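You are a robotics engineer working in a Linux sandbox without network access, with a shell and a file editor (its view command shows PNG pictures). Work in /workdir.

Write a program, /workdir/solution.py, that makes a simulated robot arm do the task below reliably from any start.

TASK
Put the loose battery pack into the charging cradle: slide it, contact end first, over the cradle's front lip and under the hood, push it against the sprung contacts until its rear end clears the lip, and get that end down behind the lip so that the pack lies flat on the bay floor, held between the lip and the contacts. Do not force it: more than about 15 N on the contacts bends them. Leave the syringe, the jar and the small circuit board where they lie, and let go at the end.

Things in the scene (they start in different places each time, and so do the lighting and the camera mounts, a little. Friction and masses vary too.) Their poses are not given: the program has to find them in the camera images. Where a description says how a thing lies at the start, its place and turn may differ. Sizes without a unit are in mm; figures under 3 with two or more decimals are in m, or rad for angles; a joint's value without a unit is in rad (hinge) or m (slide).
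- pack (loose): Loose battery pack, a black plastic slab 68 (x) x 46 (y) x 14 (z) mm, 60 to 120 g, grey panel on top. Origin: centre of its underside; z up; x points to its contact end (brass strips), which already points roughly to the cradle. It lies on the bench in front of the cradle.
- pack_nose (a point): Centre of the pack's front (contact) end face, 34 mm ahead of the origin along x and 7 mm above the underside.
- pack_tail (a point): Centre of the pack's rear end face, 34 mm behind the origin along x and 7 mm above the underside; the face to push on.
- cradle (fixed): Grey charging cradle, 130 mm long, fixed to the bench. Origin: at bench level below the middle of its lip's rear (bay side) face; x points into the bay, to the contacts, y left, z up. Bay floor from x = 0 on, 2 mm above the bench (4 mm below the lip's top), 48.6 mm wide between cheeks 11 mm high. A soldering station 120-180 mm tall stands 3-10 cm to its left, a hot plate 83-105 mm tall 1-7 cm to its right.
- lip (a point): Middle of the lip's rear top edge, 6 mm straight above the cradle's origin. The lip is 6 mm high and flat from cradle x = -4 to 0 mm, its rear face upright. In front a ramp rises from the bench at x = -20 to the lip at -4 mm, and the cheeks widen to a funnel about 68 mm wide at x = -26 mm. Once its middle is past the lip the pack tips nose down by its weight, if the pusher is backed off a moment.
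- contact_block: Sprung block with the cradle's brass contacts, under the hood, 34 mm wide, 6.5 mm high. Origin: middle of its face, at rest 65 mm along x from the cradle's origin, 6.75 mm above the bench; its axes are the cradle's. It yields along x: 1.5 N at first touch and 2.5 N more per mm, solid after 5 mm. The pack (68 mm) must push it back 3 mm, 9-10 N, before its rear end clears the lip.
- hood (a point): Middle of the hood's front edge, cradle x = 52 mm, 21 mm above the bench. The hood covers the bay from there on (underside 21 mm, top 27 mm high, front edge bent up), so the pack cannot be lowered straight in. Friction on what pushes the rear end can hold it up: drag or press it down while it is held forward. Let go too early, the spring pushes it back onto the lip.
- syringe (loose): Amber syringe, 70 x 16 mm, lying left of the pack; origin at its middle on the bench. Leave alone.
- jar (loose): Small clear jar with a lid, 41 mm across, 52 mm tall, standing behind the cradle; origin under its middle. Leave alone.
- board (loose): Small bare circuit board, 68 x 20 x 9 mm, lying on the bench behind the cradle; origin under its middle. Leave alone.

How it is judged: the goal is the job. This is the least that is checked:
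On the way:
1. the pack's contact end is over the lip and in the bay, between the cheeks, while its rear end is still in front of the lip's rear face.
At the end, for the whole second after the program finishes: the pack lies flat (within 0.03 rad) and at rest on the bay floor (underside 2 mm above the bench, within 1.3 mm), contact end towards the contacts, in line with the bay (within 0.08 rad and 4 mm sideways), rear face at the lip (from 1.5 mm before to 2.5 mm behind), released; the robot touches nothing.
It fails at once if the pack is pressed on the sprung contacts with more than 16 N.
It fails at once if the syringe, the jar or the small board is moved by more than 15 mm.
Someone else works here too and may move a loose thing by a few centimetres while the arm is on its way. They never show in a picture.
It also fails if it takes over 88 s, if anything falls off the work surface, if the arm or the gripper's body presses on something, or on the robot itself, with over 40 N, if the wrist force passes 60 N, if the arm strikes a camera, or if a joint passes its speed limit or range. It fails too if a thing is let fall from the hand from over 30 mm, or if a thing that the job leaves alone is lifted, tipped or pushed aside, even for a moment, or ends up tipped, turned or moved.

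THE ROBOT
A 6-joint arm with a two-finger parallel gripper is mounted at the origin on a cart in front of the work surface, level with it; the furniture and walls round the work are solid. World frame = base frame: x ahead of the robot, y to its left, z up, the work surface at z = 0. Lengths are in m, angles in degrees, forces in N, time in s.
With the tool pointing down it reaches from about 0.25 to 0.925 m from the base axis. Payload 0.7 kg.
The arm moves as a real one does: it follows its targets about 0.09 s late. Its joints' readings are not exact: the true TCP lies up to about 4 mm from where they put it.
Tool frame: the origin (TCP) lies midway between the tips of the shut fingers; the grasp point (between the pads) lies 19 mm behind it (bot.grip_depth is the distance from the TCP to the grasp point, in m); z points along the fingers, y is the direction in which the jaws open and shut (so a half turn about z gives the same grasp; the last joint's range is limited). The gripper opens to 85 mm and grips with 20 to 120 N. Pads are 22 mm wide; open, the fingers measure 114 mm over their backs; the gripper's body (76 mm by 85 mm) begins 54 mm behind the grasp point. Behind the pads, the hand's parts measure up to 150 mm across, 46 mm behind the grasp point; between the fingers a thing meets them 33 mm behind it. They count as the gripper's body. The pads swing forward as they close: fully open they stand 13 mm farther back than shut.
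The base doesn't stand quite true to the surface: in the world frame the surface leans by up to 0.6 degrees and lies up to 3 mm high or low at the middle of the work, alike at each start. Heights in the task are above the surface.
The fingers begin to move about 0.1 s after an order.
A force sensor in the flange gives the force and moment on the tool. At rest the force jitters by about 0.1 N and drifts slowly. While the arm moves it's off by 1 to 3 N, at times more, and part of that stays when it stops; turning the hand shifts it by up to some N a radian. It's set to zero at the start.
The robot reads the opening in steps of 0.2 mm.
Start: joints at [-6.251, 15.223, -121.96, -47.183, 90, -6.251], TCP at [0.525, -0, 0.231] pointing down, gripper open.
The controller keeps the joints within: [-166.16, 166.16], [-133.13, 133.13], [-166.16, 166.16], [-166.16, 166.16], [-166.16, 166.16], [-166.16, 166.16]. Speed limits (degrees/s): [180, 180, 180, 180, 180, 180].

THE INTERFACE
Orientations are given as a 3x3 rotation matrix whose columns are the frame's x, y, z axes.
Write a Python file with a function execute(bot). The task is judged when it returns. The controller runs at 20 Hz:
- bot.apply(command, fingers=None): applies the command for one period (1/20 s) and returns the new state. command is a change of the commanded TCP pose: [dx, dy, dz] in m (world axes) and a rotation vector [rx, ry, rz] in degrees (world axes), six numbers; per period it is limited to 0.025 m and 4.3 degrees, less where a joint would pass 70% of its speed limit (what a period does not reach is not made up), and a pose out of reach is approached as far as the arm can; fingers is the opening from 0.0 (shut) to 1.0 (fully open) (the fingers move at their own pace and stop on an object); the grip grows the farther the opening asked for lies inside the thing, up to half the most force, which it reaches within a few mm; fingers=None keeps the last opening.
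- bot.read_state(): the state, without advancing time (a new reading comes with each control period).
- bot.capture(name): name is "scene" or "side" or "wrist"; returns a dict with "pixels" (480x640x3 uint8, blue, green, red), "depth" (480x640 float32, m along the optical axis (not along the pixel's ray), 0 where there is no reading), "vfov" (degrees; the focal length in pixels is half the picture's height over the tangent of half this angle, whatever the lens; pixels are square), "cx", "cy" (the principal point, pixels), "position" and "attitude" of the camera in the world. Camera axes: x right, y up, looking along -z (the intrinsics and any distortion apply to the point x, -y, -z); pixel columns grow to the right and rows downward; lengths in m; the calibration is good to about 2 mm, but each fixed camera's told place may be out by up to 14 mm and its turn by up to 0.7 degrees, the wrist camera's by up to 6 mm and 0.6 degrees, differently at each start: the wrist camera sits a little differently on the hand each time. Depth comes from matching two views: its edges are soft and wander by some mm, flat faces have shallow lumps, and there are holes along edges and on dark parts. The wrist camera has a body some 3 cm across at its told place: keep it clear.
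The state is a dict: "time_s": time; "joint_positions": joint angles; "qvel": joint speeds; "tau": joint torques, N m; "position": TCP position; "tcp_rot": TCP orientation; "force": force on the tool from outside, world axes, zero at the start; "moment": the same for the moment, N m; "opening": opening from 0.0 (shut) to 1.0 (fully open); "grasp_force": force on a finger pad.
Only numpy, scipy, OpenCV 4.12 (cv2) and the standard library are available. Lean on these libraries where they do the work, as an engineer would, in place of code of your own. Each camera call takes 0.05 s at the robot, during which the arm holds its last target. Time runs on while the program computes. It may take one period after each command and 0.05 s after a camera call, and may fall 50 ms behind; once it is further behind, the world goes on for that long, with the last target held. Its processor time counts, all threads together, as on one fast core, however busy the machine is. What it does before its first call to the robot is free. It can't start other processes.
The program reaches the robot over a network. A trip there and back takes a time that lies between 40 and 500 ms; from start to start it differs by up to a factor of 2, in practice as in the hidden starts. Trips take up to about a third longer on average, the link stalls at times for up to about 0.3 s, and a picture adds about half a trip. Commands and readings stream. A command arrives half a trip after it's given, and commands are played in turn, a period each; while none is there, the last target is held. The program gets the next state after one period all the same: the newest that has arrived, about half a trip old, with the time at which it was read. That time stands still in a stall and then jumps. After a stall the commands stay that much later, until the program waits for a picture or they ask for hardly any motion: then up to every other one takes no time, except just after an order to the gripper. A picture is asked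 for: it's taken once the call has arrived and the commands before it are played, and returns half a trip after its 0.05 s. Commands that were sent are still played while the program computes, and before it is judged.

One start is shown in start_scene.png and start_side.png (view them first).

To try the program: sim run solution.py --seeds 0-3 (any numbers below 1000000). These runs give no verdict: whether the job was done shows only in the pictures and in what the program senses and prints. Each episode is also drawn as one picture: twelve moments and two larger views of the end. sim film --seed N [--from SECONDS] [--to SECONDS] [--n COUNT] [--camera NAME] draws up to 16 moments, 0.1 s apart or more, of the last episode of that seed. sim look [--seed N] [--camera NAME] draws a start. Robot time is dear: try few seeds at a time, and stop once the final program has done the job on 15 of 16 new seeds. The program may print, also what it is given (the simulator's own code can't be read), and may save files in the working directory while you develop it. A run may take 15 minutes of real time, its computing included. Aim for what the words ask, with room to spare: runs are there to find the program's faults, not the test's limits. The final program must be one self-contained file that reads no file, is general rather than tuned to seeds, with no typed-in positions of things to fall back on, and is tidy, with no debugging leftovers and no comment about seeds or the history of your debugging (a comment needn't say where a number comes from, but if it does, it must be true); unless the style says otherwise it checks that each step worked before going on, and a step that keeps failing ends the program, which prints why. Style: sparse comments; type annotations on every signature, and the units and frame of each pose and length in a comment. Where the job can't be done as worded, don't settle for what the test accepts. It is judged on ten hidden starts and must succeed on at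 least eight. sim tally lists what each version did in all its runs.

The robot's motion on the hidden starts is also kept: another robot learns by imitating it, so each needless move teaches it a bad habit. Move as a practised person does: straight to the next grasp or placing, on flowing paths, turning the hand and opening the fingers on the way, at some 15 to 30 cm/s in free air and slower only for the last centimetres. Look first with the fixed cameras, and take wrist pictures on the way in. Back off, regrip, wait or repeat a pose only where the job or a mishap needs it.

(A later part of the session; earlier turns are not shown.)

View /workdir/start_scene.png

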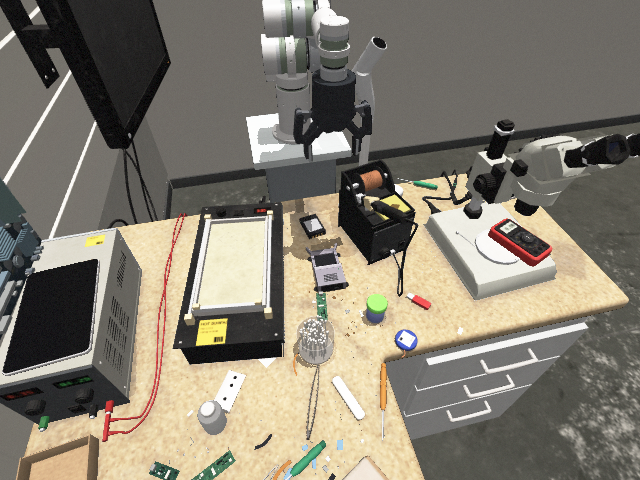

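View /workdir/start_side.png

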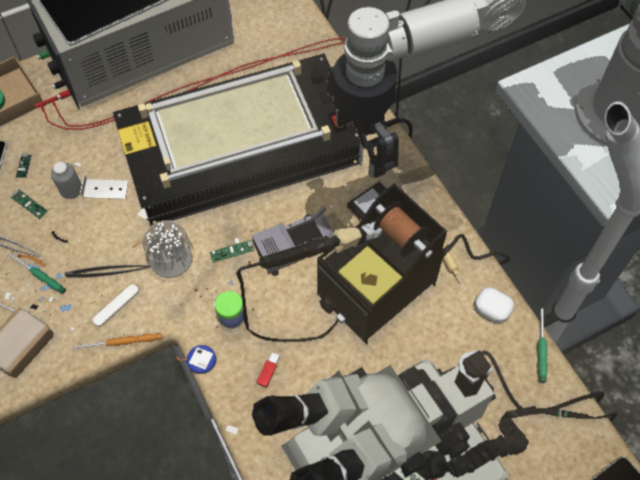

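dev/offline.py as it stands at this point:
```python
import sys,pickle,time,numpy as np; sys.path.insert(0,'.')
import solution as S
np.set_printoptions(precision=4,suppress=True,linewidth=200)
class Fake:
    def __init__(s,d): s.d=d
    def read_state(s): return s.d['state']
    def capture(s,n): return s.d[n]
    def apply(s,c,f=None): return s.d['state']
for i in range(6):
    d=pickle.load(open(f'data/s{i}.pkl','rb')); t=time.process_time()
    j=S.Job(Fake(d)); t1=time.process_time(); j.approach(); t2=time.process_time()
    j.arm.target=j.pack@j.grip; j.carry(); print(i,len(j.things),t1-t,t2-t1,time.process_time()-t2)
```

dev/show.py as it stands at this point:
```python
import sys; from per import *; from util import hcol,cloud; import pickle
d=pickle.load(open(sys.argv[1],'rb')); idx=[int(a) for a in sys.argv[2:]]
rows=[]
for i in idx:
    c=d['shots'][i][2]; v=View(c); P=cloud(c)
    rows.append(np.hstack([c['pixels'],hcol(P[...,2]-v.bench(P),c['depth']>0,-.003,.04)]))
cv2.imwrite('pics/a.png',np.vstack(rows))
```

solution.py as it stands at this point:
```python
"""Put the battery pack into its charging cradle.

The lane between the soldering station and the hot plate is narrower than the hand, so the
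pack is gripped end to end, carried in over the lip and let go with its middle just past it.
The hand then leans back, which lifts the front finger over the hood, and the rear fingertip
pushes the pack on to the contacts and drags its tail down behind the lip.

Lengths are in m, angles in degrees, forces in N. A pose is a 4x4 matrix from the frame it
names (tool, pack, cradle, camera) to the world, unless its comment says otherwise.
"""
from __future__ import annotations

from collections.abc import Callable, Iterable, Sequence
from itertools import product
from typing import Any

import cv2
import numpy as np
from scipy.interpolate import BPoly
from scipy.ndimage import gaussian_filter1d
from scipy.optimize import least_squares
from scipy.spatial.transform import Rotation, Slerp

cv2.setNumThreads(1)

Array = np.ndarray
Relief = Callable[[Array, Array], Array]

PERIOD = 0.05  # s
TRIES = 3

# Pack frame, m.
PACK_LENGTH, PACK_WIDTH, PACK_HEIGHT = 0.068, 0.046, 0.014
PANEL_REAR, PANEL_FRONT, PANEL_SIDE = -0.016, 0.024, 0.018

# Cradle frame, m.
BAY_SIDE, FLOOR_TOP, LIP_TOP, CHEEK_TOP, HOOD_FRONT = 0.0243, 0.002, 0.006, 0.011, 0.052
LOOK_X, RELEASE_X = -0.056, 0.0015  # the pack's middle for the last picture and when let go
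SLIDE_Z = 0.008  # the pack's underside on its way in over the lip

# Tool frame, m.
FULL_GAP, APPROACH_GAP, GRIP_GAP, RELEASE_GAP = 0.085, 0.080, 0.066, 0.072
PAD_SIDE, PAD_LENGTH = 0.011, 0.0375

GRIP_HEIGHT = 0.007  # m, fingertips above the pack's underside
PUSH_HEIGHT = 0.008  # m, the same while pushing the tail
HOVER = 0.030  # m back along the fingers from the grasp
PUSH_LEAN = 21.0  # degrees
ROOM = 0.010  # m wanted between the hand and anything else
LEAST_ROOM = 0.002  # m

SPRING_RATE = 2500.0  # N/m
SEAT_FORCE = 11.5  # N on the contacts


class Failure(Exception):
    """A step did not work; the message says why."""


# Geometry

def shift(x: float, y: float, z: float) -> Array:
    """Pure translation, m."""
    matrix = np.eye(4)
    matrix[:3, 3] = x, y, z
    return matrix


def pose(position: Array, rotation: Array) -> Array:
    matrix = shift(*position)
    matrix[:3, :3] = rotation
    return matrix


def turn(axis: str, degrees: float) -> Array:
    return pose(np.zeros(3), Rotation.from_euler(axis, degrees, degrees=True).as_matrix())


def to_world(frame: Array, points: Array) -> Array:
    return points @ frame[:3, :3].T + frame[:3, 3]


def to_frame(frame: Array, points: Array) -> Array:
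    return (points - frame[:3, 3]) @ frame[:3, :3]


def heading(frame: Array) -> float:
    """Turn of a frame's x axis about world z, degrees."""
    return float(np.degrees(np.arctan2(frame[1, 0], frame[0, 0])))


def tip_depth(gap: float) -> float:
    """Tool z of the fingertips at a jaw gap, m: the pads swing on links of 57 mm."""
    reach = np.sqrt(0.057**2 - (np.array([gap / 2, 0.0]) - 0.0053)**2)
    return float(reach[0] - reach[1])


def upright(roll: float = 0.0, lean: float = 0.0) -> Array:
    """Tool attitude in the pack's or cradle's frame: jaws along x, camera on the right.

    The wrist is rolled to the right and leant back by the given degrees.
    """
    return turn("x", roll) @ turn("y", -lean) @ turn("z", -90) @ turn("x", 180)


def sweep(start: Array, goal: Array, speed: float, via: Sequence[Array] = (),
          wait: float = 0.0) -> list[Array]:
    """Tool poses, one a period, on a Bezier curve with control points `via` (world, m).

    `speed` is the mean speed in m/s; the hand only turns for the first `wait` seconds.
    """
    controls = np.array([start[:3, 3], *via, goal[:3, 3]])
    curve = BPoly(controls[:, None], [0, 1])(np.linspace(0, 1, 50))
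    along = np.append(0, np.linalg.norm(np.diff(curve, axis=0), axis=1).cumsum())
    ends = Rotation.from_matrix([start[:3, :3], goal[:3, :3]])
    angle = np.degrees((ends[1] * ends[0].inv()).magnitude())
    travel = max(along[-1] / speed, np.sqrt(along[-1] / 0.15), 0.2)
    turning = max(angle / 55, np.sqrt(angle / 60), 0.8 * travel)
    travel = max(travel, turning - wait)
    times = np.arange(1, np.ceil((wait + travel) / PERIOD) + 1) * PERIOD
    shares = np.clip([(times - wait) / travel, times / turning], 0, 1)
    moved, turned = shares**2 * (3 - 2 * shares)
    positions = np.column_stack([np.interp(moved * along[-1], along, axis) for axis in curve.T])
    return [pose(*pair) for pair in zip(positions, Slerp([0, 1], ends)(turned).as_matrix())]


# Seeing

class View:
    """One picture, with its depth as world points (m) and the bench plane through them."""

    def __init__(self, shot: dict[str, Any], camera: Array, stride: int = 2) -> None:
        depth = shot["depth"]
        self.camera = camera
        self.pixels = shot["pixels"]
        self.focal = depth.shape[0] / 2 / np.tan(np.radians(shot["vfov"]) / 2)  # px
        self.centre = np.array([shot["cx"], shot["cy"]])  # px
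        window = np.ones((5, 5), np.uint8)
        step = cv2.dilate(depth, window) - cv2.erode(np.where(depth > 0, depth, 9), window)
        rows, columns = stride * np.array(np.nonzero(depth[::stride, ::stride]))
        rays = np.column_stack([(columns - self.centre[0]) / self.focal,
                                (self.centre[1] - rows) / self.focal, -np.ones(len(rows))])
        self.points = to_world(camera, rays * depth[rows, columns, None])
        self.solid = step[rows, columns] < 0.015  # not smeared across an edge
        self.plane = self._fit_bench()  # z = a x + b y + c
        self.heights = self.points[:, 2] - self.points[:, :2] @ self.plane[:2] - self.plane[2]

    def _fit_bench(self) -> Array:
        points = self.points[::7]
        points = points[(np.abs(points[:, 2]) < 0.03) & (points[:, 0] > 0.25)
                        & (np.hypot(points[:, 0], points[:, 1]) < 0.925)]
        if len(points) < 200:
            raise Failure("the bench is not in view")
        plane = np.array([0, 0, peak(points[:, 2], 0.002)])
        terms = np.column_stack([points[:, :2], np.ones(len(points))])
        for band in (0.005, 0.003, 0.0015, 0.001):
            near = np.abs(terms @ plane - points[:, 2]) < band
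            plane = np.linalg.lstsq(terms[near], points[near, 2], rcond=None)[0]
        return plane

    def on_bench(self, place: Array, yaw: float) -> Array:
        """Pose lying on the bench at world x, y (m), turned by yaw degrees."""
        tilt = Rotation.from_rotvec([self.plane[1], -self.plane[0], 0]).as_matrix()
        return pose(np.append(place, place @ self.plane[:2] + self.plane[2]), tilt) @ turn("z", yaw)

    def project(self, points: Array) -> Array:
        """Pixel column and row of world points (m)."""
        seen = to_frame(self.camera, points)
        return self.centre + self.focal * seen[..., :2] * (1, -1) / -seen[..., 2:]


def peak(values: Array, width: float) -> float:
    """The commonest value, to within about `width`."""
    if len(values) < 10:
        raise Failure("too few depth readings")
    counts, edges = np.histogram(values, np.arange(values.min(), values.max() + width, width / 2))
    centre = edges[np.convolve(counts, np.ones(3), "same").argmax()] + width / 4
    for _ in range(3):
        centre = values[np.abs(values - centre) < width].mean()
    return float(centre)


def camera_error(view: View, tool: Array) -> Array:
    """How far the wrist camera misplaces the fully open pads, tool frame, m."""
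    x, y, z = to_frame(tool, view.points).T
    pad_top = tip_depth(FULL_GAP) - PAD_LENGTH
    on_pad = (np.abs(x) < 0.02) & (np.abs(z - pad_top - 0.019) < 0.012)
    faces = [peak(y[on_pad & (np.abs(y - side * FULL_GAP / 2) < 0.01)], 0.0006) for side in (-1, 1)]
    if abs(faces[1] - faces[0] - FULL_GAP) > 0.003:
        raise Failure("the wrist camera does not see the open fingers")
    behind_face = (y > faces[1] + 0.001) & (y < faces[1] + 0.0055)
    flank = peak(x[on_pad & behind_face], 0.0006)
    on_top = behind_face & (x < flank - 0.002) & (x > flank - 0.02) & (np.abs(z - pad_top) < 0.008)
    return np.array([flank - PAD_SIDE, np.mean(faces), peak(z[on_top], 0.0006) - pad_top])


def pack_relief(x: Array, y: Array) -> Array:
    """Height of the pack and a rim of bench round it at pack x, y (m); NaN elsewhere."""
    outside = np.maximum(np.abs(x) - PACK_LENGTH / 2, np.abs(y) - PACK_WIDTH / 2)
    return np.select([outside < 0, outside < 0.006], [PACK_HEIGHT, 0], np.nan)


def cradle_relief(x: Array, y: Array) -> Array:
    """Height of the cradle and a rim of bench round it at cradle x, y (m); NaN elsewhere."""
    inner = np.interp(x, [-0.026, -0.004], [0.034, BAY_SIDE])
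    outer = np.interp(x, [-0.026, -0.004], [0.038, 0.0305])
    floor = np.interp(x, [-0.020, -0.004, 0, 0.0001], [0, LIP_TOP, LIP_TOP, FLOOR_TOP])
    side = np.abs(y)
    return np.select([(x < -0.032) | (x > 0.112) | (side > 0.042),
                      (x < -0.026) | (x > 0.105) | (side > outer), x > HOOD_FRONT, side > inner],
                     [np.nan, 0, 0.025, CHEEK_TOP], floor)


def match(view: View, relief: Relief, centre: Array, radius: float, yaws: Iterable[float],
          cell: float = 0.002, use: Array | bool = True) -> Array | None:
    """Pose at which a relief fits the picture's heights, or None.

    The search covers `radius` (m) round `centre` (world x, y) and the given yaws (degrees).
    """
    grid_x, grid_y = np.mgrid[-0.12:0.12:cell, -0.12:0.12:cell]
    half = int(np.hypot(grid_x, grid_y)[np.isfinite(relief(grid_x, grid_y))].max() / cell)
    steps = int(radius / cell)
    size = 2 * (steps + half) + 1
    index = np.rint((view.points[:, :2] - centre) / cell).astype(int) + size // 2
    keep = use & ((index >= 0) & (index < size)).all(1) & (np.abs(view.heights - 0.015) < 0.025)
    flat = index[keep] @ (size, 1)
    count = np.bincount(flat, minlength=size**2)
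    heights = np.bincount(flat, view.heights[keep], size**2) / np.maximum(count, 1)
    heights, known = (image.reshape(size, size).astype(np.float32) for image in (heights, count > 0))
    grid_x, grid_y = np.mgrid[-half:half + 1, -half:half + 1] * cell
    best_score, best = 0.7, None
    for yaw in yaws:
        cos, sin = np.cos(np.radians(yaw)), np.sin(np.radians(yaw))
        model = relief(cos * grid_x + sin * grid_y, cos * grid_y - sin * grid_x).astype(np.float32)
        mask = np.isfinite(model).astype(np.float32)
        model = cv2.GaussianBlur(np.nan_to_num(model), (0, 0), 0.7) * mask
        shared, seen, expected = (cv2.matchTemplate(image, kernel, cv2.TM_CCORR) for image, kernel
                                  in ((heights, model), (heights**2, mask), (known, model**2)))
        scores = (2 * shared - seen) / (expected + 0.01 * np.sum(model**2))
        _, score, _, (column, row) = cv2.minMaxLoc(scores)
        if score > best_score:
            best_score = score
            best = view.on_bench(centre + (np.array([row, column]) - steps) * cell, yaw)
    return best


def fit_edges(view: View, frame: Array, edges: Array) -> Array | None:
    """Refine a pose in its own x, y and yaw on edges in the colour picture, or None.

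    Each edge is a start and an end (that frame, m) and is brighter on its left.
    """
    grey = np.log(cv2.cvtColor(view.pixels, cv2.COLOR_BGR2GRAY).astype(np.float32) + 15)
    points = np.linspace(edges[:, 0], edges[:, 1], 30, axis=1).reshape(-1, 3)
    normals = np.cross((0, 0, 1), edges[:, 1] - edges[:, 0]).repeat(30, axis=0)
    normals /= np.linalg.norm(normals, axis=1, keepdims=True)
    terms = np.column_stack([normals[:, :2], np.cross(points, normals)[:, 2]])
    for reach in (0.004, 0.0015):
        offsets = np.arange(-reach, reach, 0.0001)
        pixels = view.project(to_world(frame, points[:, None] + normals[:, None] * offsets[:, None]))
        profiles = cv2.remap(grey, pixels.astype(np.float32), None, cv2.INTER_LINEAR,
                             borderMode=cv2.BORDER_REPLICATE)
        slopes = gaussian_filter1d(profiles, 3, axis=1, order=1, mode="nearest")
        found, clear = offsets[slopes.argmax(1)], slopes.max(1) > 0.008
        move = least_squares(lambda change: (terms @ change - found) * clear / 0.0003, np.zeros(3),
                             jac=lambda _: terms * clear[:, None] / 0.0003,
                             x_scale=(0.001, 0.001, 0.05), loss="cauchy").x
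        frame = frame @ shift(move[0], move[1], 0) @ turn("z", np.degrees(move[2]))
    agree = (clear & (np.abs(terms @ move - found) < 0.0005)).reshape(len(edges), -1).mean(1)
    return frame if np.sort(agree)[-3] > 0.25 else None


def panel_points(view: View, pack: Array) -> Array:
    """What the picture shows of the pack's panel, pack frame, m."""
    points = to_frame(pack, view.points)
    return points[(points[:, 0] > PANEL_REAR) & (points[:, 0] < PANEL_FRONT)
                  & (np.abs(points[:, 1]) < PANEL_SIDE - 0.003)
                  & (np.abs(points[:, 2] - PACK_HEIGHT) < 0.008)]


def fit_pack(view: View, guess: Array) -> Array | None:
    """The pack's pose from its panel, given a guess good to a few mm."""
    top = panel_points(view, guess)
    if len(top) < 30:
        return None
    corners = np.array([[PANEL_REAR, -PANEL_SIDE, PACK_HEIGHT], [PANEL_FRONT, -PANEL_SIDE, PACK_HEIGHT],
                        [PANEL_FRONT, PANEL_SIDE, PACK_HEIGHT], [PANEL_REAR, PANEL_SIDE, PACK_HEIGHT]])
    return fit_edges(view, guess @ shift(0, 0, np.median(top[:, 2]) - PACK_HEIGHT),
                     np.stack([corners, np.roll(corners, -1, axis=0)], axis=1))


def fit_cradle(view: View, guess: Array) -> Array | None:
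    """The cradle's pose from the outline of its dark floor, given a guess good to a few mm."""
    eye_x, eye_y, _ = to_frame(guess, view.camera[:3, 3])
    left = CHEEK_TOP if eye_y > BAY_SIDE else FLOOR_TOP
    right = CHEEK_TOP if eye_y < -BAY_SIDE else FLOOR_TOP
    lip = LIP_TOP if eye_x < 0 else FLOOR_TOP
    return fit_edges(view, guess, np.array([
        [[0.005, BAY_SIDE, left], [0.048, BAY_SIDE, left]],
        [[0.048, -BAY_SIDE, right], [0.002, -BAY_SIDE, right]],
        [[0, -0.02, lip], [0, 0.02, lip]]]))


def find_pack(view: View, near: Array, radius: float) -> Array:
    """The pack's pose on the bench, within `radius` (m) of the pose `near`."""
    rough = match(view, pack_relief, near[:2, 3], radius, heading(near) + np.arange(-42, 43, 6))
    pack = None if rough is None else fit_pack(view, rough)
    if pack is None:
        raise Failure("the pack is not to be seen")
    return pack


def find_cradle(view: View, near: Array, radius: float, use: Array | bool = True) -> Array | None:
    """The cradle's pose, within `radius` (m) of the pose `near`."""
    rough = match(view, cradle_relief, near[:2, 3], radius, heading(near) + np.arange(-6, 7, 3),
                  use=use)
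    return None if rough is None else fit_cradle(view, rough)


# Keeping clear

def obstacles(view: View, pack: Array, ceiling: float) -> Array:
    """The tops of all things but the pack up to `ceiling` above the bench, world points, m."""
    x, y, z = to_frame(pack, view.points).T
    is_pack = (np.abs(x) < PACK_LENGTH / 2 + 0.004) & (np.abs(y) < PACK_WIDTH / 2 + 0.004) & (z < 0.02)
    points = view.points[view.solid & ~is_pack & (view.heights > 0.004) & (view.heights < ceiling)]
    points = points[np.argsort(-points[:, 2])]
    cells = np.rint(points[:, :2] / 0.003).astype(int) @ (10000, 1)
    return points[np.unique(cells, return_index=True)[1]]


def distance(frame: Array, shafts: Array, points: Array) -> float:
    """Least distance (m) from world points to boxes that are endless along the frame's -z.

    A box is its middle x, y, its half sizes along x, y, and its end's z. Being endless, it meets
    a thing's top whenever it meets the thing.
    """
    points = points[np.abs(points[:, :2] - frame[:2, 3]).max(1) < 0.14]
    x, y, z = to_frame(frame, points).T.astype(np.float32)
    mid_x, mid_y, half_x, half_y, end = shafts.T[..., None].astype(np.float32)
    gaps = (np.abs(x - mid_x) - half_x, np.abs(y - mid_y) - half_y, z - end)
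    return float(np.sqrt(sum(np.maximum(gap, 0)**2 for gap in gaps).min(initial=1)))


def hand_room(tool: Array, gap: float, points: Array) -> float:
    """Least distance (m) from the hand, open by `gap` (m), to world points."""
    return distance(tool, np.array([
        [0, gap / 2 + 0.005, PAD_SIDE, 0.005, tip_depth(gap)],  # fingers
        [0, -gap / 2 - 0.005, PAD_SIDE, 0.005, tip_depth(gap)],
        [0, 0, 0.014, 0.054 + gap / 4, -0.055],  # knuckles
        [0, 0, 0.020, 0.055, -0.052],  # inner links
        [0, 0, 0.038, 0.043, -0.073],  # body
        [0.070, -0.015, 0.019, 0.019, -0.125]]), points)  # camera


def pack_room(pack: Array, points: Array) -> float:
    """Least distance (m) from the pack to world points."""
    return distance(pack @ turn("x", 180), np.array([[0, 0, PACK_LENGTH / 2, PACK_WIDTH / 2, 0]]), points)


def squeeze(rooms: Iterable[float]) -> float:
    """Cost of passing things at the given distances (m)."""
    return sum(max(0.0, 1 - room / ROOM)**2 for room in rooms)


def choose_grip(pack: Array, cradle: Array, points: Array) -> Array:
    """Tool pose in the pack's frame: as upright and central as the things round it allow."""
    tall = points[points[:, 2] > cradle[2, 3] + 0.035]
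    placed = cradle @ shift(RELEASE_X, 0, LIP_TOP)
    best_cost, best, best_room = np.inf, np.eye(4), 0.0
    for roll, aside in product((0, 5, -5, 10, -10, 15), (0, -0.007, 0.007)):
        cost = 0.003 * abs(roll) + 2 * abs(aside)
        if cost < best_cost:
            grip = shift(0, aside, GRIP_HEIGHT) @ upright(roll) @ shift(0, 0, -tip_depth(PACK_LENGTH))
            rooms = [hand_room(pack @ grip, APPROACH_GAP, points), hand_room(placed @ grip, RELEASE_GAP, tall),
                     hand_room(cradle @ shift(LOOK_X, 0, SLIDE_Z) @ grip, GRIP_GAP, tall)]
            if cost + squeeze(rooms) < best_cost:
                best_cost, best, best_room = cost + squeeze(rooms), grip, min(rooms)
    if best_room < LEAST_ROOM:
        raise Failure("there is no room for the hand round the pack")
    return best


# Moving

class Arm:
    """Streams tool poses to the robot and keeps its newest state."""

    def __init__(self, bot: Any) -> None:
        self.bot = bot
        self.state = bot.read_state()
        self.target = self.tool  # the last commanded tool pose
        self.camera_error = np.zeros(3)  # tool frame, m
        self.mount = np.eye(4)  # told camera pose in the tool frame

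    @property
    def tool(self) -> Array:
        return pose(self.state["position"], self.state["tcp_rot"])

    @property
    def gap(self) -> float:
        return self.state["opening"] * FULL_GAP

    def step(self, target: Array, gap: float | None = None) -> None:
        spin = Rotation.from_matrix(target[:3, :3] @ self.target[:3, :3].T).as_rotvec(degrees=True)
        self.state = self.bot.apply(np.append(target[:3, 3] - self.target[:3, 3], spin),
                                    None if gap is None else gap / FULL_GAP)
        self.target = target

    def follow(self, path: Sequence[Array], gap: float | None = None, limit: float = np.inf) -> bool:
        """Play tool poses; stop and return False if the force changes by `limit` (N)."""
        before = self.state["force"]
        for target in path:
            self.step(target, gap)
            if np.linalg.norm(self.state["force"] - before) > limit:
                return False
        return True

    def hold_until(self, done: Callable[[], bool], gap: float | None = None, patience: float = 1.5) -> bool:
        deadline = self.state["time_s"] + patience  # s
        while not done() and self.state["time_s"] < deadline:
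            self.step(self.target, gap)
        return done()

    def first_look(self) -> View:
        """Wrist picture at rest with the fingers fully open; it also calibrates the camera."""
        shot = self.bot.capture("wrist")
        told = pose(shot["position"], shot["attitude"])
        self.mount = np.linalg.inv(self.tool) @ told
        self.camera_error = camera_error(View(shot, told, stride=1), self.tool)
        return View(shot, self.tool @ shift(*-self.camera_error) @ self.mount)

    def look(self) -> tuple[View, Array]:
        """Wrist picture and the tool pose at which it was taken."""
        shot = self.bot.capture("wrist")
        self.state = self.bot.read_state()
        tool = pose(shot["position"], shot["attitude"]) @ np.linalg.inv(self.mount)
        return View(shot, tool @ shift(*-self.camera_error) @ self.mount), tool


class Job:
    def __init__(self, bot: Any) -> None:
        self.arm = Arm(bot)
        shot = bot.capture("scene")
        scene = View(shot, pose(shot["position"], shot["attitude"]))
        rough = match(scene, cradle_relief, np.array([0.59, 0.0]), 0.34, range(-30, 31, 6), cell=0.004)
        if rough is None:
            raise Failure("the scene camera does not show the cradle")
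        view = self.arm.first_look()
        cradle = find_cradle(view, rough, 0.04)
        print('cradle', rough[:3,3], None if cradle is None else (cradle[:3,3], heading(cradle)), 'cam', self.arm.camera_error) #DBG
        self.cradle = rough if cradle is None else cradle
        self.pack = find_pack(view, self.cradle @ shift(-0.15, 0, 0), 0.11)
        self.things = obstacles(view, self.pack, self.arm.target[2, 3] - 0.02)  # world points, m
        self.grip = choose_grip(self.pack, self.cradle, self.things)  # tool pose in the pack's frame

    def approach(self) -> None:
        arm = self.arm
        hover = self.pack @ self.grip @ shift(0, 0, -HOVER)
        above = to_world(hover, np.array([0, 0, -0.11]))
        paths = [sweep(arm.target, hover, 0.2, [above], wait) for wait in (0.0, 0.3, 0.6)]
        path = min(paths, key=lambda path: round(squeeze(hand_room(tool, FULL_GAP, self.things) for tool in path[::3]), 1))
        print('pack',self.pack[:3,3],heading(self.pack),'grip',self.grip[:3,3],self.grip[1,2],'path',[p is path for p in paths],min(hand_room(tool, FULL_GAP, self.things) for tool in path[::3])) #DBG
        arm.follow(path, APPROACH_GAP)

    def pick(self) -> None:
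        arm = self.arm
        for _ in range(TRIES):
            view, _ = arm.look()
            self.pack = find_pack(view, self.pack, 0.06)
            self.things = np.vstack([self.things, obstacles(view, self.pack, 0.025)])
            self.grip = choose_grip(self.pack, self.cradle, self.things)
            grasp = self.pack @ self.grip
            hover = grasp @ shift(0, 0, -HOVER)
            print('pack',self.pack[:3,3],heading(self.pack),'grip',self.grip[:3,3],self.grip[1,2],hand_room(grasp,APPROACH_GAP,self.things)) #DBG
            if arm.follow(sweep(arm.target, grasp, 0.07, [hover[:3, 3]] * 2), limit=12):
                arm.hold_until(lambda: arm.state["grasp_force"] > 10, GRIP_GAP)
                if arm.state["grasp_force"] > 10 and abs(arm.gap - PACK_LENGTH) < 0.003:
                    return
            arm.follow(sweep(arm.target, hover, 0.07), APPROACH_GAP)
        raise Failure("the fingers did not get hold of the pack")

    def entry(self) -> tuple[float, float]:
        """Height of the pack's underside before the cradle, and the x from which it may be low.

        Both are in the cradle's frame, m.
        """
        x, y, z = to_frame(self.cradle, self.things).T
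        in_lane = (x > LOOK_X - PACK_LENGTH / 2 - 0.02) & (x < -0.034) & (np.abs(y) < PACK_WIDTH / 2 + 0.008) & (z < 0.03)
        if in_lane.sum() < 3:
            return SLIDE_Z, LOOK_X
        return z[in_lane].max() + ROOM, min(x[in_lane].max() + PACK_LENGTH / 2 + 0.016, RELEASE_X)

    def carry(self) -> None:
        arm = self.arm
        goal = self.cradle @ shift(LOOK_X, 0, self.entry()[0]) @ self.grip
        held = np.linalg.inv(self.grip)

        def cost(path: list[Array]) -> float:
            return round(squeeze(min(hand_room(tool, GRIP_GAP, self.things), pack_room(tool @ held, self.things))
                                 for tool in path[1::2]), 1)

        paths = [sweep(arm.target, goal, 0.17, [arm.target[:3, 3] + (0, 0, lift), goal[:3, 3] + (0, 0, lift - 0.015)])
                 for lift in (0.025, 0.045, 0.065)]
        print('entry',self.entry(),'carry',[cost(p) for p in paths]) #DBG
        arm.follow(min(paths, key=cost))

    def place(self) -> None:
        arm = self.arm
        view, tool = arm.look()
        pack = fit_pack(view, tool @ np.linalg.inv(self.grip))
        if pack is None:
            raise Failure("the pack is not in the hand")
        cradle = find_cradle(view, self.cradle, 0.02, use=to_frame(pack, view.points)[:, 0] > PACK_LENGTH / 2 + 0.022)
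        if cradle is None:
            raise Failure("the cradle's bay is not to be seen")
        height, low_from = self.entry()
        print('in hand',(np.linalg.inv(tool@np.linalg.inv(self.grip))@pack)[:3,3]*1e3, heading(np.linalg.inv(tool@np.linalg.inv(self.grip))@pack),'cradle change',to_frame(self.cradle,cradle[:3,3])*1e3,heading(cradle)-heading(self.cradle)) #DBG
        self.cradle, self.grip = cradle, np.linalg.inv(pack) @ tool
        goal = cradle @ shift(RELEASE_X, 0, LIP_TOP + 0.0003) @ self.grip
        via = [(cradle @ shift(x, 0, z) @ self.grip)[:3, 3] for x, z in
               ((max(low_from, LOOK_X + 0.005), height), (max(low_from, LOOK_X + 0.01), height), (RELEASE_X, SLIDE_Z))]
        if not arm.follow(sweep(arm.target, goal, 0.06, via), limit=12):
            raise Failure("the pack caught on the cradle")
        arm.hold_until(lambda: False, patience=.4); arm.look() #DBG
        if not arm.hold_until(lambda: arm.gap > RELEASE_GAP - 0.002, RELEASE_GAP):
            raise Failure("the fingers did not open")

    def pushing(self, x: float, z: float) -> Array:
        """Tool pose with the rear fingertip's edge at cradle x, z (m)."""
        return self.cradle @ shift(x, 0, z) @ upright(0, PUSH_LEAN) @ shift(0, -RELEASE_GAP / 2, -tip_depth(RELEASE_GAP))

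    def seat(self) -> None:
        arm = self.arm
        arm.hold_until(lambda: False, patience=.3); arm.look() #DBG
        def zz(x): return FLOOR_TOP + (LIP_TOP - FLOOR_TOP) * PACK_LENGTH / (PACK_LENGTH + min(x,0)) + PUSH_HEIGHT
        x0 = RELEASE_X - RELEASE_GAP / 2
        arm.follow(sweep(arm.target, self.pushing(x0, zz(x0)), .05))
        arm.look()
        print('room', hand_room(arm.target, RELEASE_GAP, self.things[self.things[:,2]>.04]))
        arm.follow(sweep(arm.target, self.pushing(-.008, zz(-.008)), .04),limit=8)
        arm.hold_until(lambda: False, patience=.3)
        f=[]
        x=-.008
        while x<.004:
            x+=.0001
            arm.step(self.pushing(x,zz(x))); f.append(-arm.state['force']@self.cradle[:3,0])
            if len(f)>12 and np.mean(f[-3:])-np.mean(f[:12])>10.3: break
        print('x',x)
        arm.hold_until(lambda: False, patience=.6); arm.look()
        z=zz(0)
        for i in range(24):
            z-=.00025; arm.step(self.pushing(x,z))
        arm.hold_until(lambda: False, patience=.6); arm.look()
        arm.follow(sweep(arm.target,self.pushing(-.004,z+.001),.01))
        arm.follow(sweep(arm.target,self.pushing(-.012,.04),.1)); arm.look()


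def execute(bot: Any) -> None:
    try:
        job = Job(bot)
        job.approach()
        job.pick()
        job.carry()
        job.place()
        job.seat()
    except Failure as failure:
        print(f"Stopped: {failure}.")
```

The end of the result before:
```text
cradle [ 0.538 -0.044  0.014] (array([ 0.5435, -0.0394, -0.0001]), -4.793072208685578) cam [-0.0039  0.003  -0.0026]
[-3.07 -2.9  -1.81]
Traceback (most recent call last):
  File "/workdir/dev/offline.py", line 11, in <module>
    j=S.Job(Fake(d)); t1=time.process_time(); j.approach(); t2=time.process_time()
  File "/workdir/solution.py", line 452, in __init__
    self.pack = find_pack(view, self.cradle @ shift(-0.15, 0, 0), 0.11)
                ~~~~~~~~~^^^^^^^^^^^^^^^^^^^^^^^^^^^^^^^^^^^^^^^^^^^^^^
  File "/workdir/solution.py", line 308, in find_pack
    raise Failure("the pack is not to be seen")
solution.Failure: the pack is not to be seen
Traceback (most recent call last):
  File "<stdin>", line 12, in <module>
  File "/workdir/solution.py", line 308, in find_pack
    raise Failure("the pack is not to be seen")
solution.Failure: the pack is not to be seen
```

```bash
cd /workdir; wc -l solution.py; python3 - <<'E'
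import pickle,numpy as np, solution as S
np.set_printoptions(precision=3,suppress=True,linewidth=200)
d=pickle.load(open('data/s0.pkl','rb')); c=d['wrist']
v=S.View(c,S.pose(c['position'],c['attitude']))
r=S.match(v,S.pack_relief,np.array([.42,-.04]),.06,range(-42,43,6)); print(r)
print(S.panel_points(v,r).shape, np.median(S.panel_points(v,r),0))
import inspect
src=inspect.getsource(S.fit_edges).replace("    return frame if","    print(agree,slopes.max(1).reshape(len(edges),-1).mean(1),move,found.reshape(len(edges),-1)[:,::3]*1e3)\n    return frame if")
exec(src,S.__dict__); print(S.fit_pack(v,r))
E
```

```text
567 solution.py
[[ 0.978 -0.208  0.006  0.42 ]
 [ 0.208  0.978 -0.013 -0.04 ]
 [-0.003  0.014  1.     0.003]
 [ 0.     0.     0.     1.   ]]
(332, 3) [ 0.004 -0.     0.014]
[0. 1. 1. 0.] [0.05  0.052 0.05  0.037] [-0. -0. -0.] [[-0.9 -1.  -1.1 -1.  -1.1 -0.9 -1.1 -1.  -1.1 -1. ]
 [ 0.  -0.4 -0.2 -0.1 -0.3  0.   0.  -0.2  0.1 -0.4]
 [ 0.1  0.1 -0.2  0.1  0.3  0.  -0.1 -0.1  0.  -0.2]
 [-0.9 -1.  -1.1 -1.1 -1.  -1.1 -0.9 -1.1 -1.  -1. ]]
None
```

```bash
cd /workdir; python3 - <<'E'
s=open('solution.py').read()
s=s.replace("""    terms = np.column_stack([normals[:, :2], np.cross(points, normals)[:, 2]])
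""","""    # Unknowns: x, y, yaw, and how far blur spreads the bright sides.
    terms = np.column_stack([normals[:, :2], np.cross(points, normals)[:, 2], np.ones(len(points))])
""").replace("/ 0.0003, np.zeros(3),","/ 0.0003, np.zeros(4),").replace("(0.001, 0.001, 0.05)","(0.001, 0.001, 0.05, 0.001)")
s=s.replace("""loss="cauchy").x""","""loss="soft_l1").x""")
open('solution.py','w').write(s)
E
export OMP_NUM_THREADS=1 OPENBLAS_NUM_THREADS=1; python3 dev/offline.py
cat > dev/t2.py <<'E'
import pickle,numpy as np,sys,time; sys.path.insert(0,'.'); import solution as S
np.set_printoptions(precision=2,suppress=True,linewidth=200)
for f in('e1_1','e1_3'):
    d=pickle.load(open(f'data/{f}.pkl','rb'))
    c=d['shots'][1][2]; st=d['shots'][1][3]; tool=S.pose(st['position'],st['tcp_rot']); told=S.pose(c['position'],c['attitude']); mount=np.linalg.inv(tool)@told
    e=S.camera_error(S.View(c,told,1),tool); print(e*1e3)
    cr=S.shift(.555,-.038,0)
    for i in range(1,8):
        t=time.process_time()
        c=d['shots'][i][2]; tool=S.pose(c['position'],c['attitude'])@np.linalg.inv(mount); v=S.View(c,tool@S.shift(*-e)@mount)
        use=True if i<4 else S.to_frame(tool,v.points)[:,1]<-.056
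        k=S.find_cradle(v,cr,.02,use)
        if i<4: p=S.find_pack(v,S.shift(.44,-.04,0),.06)
        else: p=S.fit_pack(v,tool@np.linalg.inv(S.shift(0,0,.002)@S.upright()))
        print(i,tool[:3,3]*1e3,None if k is None else (k[:3,3]*1e3,round(S.heading(k),2)),None if p is None else (p[:3,3]*1e3,round(S.heading(p),2),S.to_frame(tool,p[:3,3])*1e3),round(time.process_time()-t,3))
E
python3 dev/t2.py
```

```text
cradle [ 0.538 -0.044  0.014] (array([ 0.5433, -0.0393, -0.0001]), -4.9303739626028475) cam [-0.0039  0.003  -0.0026]
pack [ 0.4234 -0.0367  0.0009] 8.718653177469402 grip [-0.     -0.0063 -0.0005] 0.08715574274765818 path [True, False, False] 0.017231769859790802
entry (0.008, -0.056) carry [0.3, 0.3, 0.4]
0 4211 0.11249997299999998 0.015712396000000017 0.026420269999999968
cradle [ 0.562  -0.052  -0.0038] (array([ 0.5556, -0.0447, -0.0005]), -2.9635646432172513) cam [-0.0029 -0.0029 -0.0019]
pack [ 0.4458 -0.0313  0.0004] 0.9324416621340114 grip [-0.      0.007  -0.0005] -2.719262146893782e-32 path [False, False, True] 0.015179339796304703
entry (0.008, -0.056) carry [0.4, 0.4, 0.4]
1 4339 0.09516090600000005 0.016838467000000024 0.027217139999999973
cradle [ 0.586  -0.056  -0.0065] (array([ 0.5934, -0.0565,  0.0006]), -4.302382212914825) cam [-0.0053  0.0017 -0.0017]
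pack [ 0.4204 -0.0135  0.0012] 7.773155980044742 grip [-0.     -0.     -0.0005] -2.719262146893782e-32 path [False, False, True] 0.014020714908838272
entry (np.float64(0.02694197621547808), np.float64(-0.011671580085918537)) carry [0.0, 0.0, 0.0]
2 4237 0.08811457300000003 0.015646256000000025 0.03339245299999993
cradle [ 0.562  -0.036  -0.0046] (array([ 0.5625, -0.035 ,  0.    ]), 2.3569963403461336) cam [-0.0004  0.0013 -0.0034]
pack [ 0.4354 -0.0508  0.0007] -10.6783680983245 grip [-0.      0.007  -0.0005] -2.719262146893782e-32 path [True, False, False] 0.014981703832745552
entry (0.008, -0.056) carry [0.3, 0.3, 0.3]
3 4133 0.096918057 0.016951737000000078 0.02591374000000002
cradle [ 0.554  -0.04    0.0104] (array([ 0.5632, -0.0348, -0.0005]), 7.2859628723108045) cam [0.0005 0.001  0.0034]
pack [ 0.4551 -0.0241  0.0005] -5.654624478048925 grip [-0.     -0.     -0.0005] -2.719262146893782e-32 path [False, True, False] 0.01097810361534357
entry (0.008, -0.056) carry [0.2, 0.2, 0.2]
4 4306 0.09149316399999996 0.01657872700000007 0.026910089999999887
cradle [ 0.578  -0.044   0.0036] (array([ 0.5775, -0.0338, -0.    ]), -2.642572209461611) cam [0.0031 0.0025 0.0013]
pack [ 0.4462 -0.0514  0.0007] 7.40553933783325 grip [-0.     -0.     -0.0005] -2.719262146893782e-32 path [True, False, False] 0.014778366312384605
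entry (0.008, -0.056) carry [0.3, 0.4, 0.4]
5 4119 0.08998667500000002 0.015169245000000053 0.02737037099999995
[-3.07 -2.9  -1.81]
1 [524.68   0.03 230.79] (array([555.72, -44.67,  -0.44]), -2.85) (array([445.92, -31.22,   0.47]), 1.04, array([-78.45,  31.29, 230.42])) 0.044
2 [445.65 -29.16  33.58] None (array([447.19, -31.18,   1.82]), 0.91, array([ 1.98, -1.42, 31.77])) 0.037
3 [444.41 -30.04  30.66] None (array([447.2 , -31.21,   1.88]), 0.86, array([ 1.13, -2.78, 28.79])) 0.033
4 [450.4  -28.27   3.45] None (array([450.67, -31.52,   2.  ]), 0.98, array([ 3.26, -0.21,  1.45])) 0.028
5 [501.9  -36.57  25.53] (array([555.94, -44.28,   1.31]), -2.75) (array([501.89, -39.82,  24.  ]), -3.87, array([ 3.25, -0.2 ,  1.53])) 0.031
6 [502.33 -36.6   23.93] (array([555.95, -44.24,   1.34]), -2.82) (array([502.29, -39.85,  22.39]), -3.93, array([ 3.24, -0.19,  1.55])) 0.03
7 [532.36 -38.61  23.99] (array([559.14, -44.65,   1.02]), -2.89) (array([532.32, -41.87,  22.48]), -3.95, array([ 3.26, -0.2 ,  1.51])) 0.03
[-0.35  1.45 -3.55]
1 [524.68   0.03 230.79] (array([562.51, -34.83,  -0.18]), 2.32) (array([435.48, -50.63,   0.79]), -10.54, array([-88.88,  50.7 , 230.11])) 0.042
2 [437.8  -51.22  33.53] None (array([423.99, -30.03,   1.93]), -10.81, array([-17.93,  17.98,  31.52])) 0.034
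3 [436.39 -52.04  30.61] None (array([423.98, -30.03,   1.97]), -10.67, array([-18.99,  16.71,  28.62])) 0.033
4 [426.4  -42.11   5.34] None (array([427.35, -37.65,   2.  ]), -6.77, array([-4.55, -0.32,  3.34])) 0.027
5 [510.75 -37.82  27.04] None (array([510.84, -33.31,  23.58]), 2.27, array([-4.51, -0.24,  3.45])) 0.031
6 [512.23 -37.79  25.69] None (array([512.31, -33.23,  22.23]), 2.6, array([-4.56, -0.24,  3.45])) 0.032
7 [542.32 -36.72  25.82] (array([568.12, -34.09,   1.17]), 0.13) (array([542.39, -32.13,  22.34]), 2.31, array([-4.59, -0.23,  3.47])) 0.031
```

```bash
cd /workdir; python3 dev/show.py data/e1_3.pkl 3 6; python3 - <<'E'
import pickle,numpy as np, solution as S, inspect
np.set_printoptions(precision=3,suppress=True,linewidth=200)
exec(inspect.getsource(S.match).replace("        if score > best_score","        print(yaw,score,row,column)\n        if score > best_score"),S.__dict__)
exec(inspect.getsource(S.fit_edges).replace("    return frame if","    print(agree,slopes.max(1).reshape(len(edges),-1).mean(1),move,found.reshape(len(edges),-1)[:,::3]*1e3)\n    return frame if"),S.__dict__)
for f in ('e1_3','e1_1'):
  d=pickle.load(open(f'data/{f}.pkl','rb')); c=d['shots'][6][2]; st=d['shots'][6][3]; tool=S.pose(st['position'],st['tcp_rot'])
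  v=S.View(c,S.pose(c['position'],c['attitude']))
  print(S.find_cradle(v,S.shift(.555,-.038,0),.02,S.to_frame(tool,v.points)[:,1]<-.056))
E
```

View /workdir/pics/a.png

```text
-6.0 0.8230485320091248 13 16
-3.0 0.8521713018417358 13 15
0.0 0.8865283727645874 13 13
3.0 0.8849959969520569 13 11
6.0 0.8792293071746826 13 10
[0.6   1.    0.533] [0.012 0.028 0.025] [-0.001 -0.001 -0.008  0.   ] [[ 0.6 -0.4 -1.2 -1.3 -1.3 -1.3 -1.2 -1.2 -1.3 -1.2]
 [ 1.1  1.2  1.2  1.2  1.2  1.3  1.2  1.3  1.2  1.2]
 [ 1.3 -0.3  1.2  1.  -0.5  1.1  0.8  0.9  1.1 -0.1]]
[[ 1.    -0.023 -0.002  0.562]
 [ 0.023  1.    -0.011 -0.034]
 [ 0.003  0.011  1.     0.005]
 [ 0.     0.     0.     1.   ]]
-6.0 0.8218372464179993 12 10
-3.0 0.8382682204246521 12 9
0.0 0.854248046875 12 8
3.0 0.8240242600440979 12 7
6.0 0.8091396689414978 12 6
[0.9   1.    0.867] [0.045 0.088 0.072] [ 0.     0.    -0.002 -0.   ] [[ 0.9 -0.1 -0.2  0.   0.   0.  -0.1 -0.1 -0.1  0. ]
 [-0.1 -0.1  0.  -0.1  0.   0.  -0.1 -0.1  0.   0. ]
 [-0.1 -0.1 -0.1 -0.1 -0.1 -0.1 -0.1 -0.1 -0.2 -1.1]]
[[ 0.999  0.049 -0.     0.559]
 [-0.049  0.999 -0.009 -0.041]
 [-0.     0.009  1.     0.003]
 [ 0.     0.     0.     1.   ]]
```

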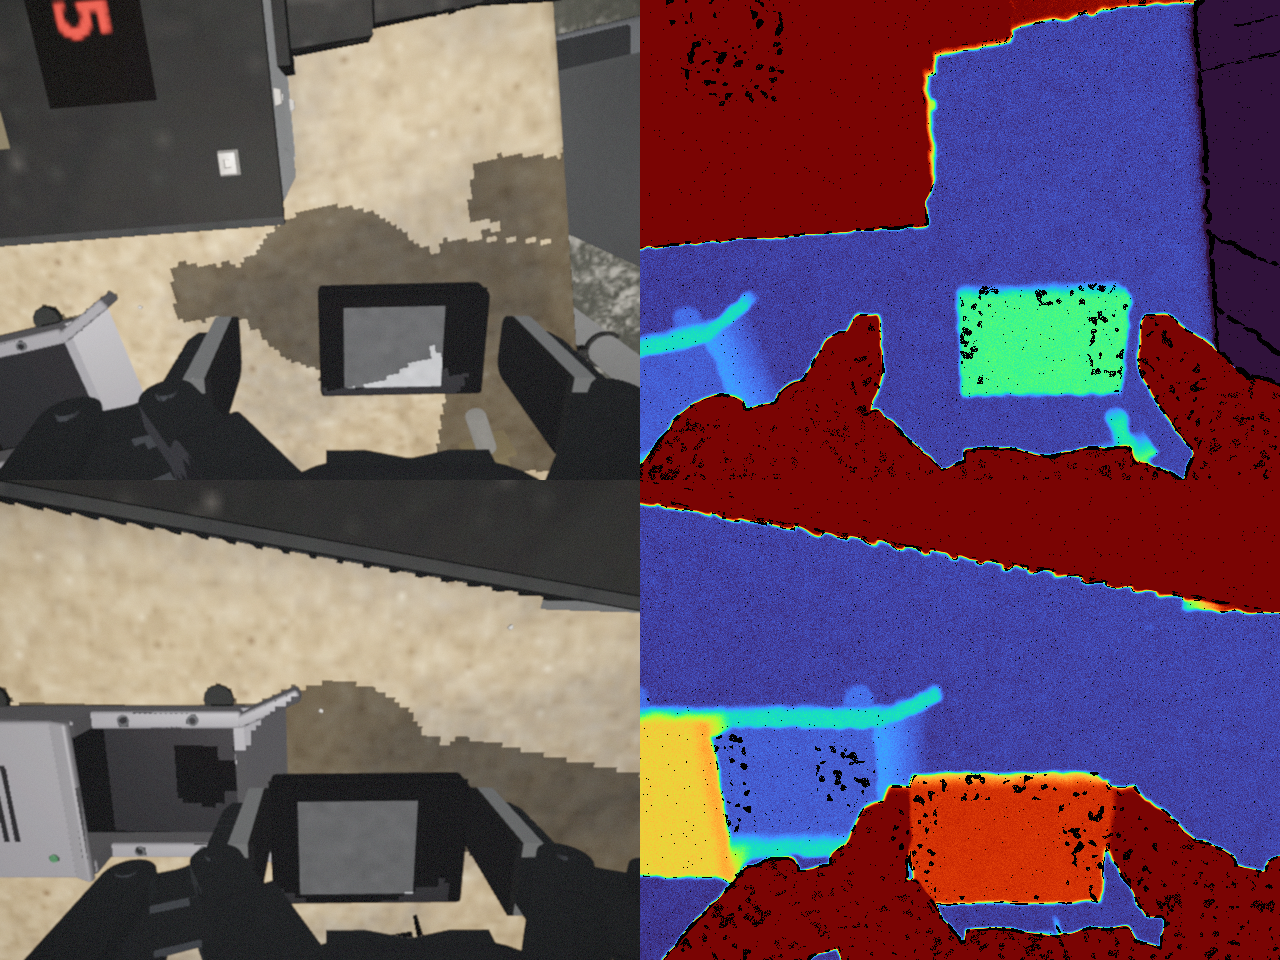

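```bash
cd /workdir; python3 - <<'E'
import re
s=open('solution.py').read()
a=s.index("def fit_edges"); b=s.index("def panel_points")
s=s[:a]+'''def fit_edges(view: View, frame: Array, edges: Array) -> Array | None:
    """Refine a pose in its own x, y and yaw on edges in the colour picture, or None.

    Each edge is a start and an end (that frame, m), runs along x or y and is brighter on its left.
    """
    samples, step = 40, 0.0001  # along each edge; m across it
    grey = np.log(cv2.cvtColor(view.pixels, cv2.COLOR_BGR2GRAY).astype(np.float32) + 15)
    points = np.linspace(edges[:, 0], edges[:, 1], samples, axis=1).reshape(-1, 3)
    normals = np.sign(np.cross((0, 0, 1), edges[:, 1] - edges[:, 0])).repeat(samples, axis=0)
    levers = np.cross(points, normals)[:, 2]
    groups = [normals[:, axis] != 0 for axis in (0, 1)]

    def contrast(at: Array, reach: int) -> Array:
        offsets = np.arange(-reach, reach + 1)[:, None] * step
        pixels = view.project(to_world(at, points[:, None] + normals[:, None] * offsets))
        profiles = cv2.remap(grey, pixels.astype(np.float32), None, cv2.INTER_LINEAR,
                             borderMode=cv2.BORDER_REPLICATE)
        return gaussian_filter(profiles.reshape(len(edges), samples, -1), (0, 1, 4), order=(0, 0, 1),
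                               mode="nearest").reshape(len(points), -1)

    votes = np.sqrt(contrast(frame, 120).clip(0))
    yaws, slides = np.radians(np.arange(-6, 6.1, 0.5)), np.arange(-60, 61, 2)
    scores = []
    for axis, group in enumerate(groups):
        across = 120 + np.rint(np.outer(yaws, levers[group]) / step)[..., None] + np.outer(normals[group, axis], slides)
        scores.append(np.take_along_axis(votes[None, group], across.astype(int), 2).sum(1))
    best = np.argmax(scores[0].max(1) + scores[1].max(1))
    x, y = (slides[score[best].argmax()] * step for score in scores)
    frame = frame @ shift(x, y, 0) @ turn("z", np.degrees(yaws[best]))

    # Unknowns: x, y, yaw, and how far blur spreads the bright sides.
    slopes = contrast(frame, 20)[:, 6:-6]
    found, clear = (slopes.argmax(1) - 14) * step, slopes.max(1) > 0.008
    terms = np.column_stack([normals[:, :2], levers, np.ones(len(points))])
    move = least_squares(lambda change: np.append((terms @ change - found) * clear, change[3]) / 0.0002,
                         np.zeros(4), x_scale=(0.001, 0.001, 0.05, 0.001), loss="soft_l1").x
    agree = clear & (np.abs(terms @ move - found) < 0.0004)
    if min(agree[group].mean() for group in groups) < 0.25:
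        return None
    return frame @ shift(move[0], move[1], 0) @ turn("z", np.degrees(move[2]))


'''+s[b:]
s=s.replace("import gaussian_filter1d","import gaussian_filter")
a=s.index("    eye_x, eye_y, _"); b=s.index("def find_pack")
s=s[:a]+'''    eye_x, eye_y, _ = to_frame(guess, view.camera[:3, 3])
    lip = LIP_TOP if eye_x < 0 else FLOOR_TOP
    edges = [[[0, -0.02, lip], [0, 0.02, lip]]]
    for side, z in product((1, -1), (CHEEK_TOP, FLOOR_TOP)):
        if z == CHEEK_TOP or side * eye_y < BAY_SIDE - 0.02:
            edges.append([[x, side * BAY_SIDE, z] for x in (0.003, 0.047)[::side]])
    return fit_edges(view, guess, np.array(edges))


'''+s[b:]
open('solution.py','w').write(s)
E
export OMP_NUM_THREADS=1 OPENBLAS_NUM_THREADS=1; python3 dev/offline.py | grep -v entry;python3 dev/t2.py
```

```text
cradle [ 0.538 -0.044  0.014] (array([ 0.5432, -0.0391, -0.0001]), -5.018979514517474) cam [-0.0039  0.003  -0.0026]
pack [ 0.4234 -0.0367  0.0009] 8.77347046188956 grip [-0.     -0.0063 -0.0005] 0.08715574274765818 path [True, False, False] 0.01727036014199257
0 4211 0.126116428 0.016114735999999963 0.02791947100000003
cradle [ 0.562  -0.052  -0.0038] (array([ 0.5549, -0.044 , -0.0005]), -2.803263153199372) cam [-0.0029 -0.0029 -0.0019]
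pack [ 0.4458 -0.0314  0.0004] 0.8891906106456134 grip [-0.      0.007  -0.0005] -2.719262146893782e-32 path [False, False, True] 0.015222951769828796
1 4339 0.10663911100000001 0.017874357000000063 0.028776910999999905
cradle [ 0.586  -0.056  -0.0065] (array([ 0.5934, -0.0565,  0.0006]), -4.249698618357462) cam [-0.0053  0.0017 -0.0017]
pack [ 0.4204 -0.0135  0.0012] 7.775261348534417 grip [-0.     -0.     -0.0005] -2.719262146893782e-32 path [False, False, True] 0.01402256265282631
2 4237 0.10290078000000003 0.016871646000000018 0.035534324000000006
cradle [ 0.562  -0.036  -0.0046] (array([ 0.562 , -0.0346,  0.    ]), 2.418517799191696) cam [-0.0004  0.0013 -0.0034]
pack [ 0.4354 -0.0508  0.0007] -10.650391056411738 grip [-0.      0.007  -0.0005] -2.719262146893782e-32 path [True, False, False] 0.01500070933252573
3 4134 0.10389449000000006 0.01891872799999994 0.02863967100000009
cradle [ 0.554  -0.04    0.0104] (array([ 0.5627, -0.0343, -0.0005]), 7.175776364125935) cam [0.0005 0.001  0.0034]
pack [ 0.4552 -0.0241  0.0005] -5.607732264028558 grip [-0.     -0.     -0.0005] -2.719262146893782e-32 path [False, True, False] 0.010972697287797928
4 4306 0.10409815999999994 0.018072677000000148 0.029794201999999936
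cradle [ 0.578  -0.044   0.0036] (array([ 0.577 , -0.0334, -0.    ]), -2.5525174703225635) cam [0.0031 0.0025 0.0013]
pack [ 0.4462 -0.0514  0.0007] 7.299390518268893 grip [-0.     -0.     -0.0005] -2.719262146893782e-32 path [True, False, False] 0.01472917664796114
5 4119 0.09958397800000007 0.016379936999999956 0.02937560100000014
[-3.07 -2.9  -1.81]
1 [524.68   0.03 230.79] (array([555.1 , -44.05,  -0.43]), -2.75) (array([445.92, -31.29,   0.47]), 0.95, array([-78.45,  31.36, 230.42])) 0.046
2 [445.65 -29.16  33.58] None (array([447.18, -31.19,   1.82]), 0.9, array([ 1.99, -1.42, 31.77])) 0.037
3 [444.41 -30.04  30.66] None (array([447.19, -31.22,   1.88]), 0.93, array([ 1.14, -2.77, 28.79])) 0.037
4 [450.4  -28.27   3.45] None (array([450.66, -31.5 ,   2.  ]), 0.98, array([ 3.24, -0.2 ,  1.45])) 0.031
5 [501.9  -36.57  25.53] (array([555.89, -44.34,   1.31]), -2.76) (array([501.87, -39.83,  24.  ]), -3.85, array([ 3.26, -0.19,  1.53])) 0.037
6 [502.33 -36.6   23.93] (array([555.88, -44.29,   1.34]), -2.86) (array([502.3 , -39.85,  22.39]), -3.94, array([ 3.24, -0.19,  1.55])) 0.036
7 [532.36 -38.61  23.99] (array([559.43, -44.29,   1.02]), -3.37) (array([532.32, -41.88,  22.48]), -3.94, array([ 3.27, -0.2 ,  1.51])) 0.036
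[-0.35  1.45 -3.55]
1 [524.68   0.03 230.79] (array([561.96, -34.41,  -0.17]), 2.41) (array([435.49, -50.61,   0.79]), -10.61, array([-88.88,  50.68, 230.11])) 0.045
2 [437.8  -51.22  33.53] None (array([423.99, -30.03,   1.93]), -10.78, array([-17.93,  17.98,  31.52])) 0.036
3 [436.39 -52.04  30.61] None (array([423.98, -30.02,   1.97]), -10.69, array([-19.  ,  16.72,  28.62])) 0.035
4 [426.4  -42.11   5.34] None None 0.029
5 [510.75 -37.82  27.04] (array([562.79, -35.44,   1.54]), 2.05) None 0.035
6 [512.23 -37.79  25.69] (array([562.71, -35.43,   1.56]), 2.03) None 0.036
7 [542.32 -36.72  25.82] (array([568.54, -35.29,   1.16]), 2.0) None 0.035
```

```bash
cd /workdir; python3 - <<'E'
import pickle,numpy as np, solution as S, inspect
np.set_printoptions(precision=3,suppress=True,linewidth=200)
exec(inspect.getsource(S.fit_edges).replace("    if min(agree","    print(x,y,np.degrees(yaws[best]),agree.reshape(len(edges),-1).mean(1),slopes.max(1).reshape(len(edges),-1).mean(1),move,found.reshape(len(edges),-1)[:,::4]*1e3)\n    if min(agree"),S.__dict__)
d=pickle.load(open(f'data/e1_3.pkl','rb'))
c=d['shots'][1][2]; st=d['shots'][1][3]; tool=S.pose(st['position'],st['tcp_rot']); told=S.pose(c['position'],c['attitude']); mount=np.linalg.inv(tool)@told
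e=S.camera_error(S.View(c,told,1),tool)
c=d['shots'][6][2]; tool=S.pose(c['position'],c['attitude'])@np.linalg.inv(mount); v=S.View(c,tool@S.shift(*-e)@mount)
print(S.fit_pack(v,tool@np.linalg.inv(S.shift(0,0,.002)@S.upright())))
print(S.find_cradle(v,S.shift(.555,-.038,0),.02,S.to_frame(tool,v.points)[:,1]<-.056))
E
```

```text
0.0002 0.0044 0.0 [0.35 0.9  0.   0.85] [0.007 0.064 0.001 0.067] [ 0.     0.     0.007 -0.   ] [[-0.4 -0.3  0.5 -0.2 -0.1  0.2  0.   0.1 -0.1  0.1]
 [ 0.1 -0.5 -0.2 -0.3 -0.3 -0.2 -0.2 -0.2 -0.1 -0.1]
 [ 0.8  1.2 -1.1 -0.4  0.1 -1.   0.4 -0.7  0.6  0.1]
 [-0.3 -0.3 -0.3 -0.2 -0.2 -0.2 -0.1 -0.1 -0.1  1.4]]
None
-0.0004 -0.0034000000000000002 2.0 [0.75  0.65  0.775 1.   ] [0.051 0.029 0.023 0.061] [ 0. -0.  0. -0.] [[-0.3 -0.2 -0.4 -0.3 -0.2 -0.2 -0.1  1.4  0.3 -1.2]
 [-1.2 -1.4 -0.8  0.6 -0.3 -0.3 -0.3 -0.3 -0.4 -0.3]
 [ 0.4 -0.5  0.2 -0.1 -0.1 -0.1  0.   0.1  0.   0.1]
 [-0.2 -0.2 -0.2 -0.1  0.   0.1  0.1 -0.1 -0.1 -0.1]]
[[ 0.999 -0.035 -0.002  0.563]
 [ 0.035  0.999 -0.011 -0.035]
 [ 0.003  0.011  1.     0.002]
 [ 0.     0.     0.     1.   ]]
```

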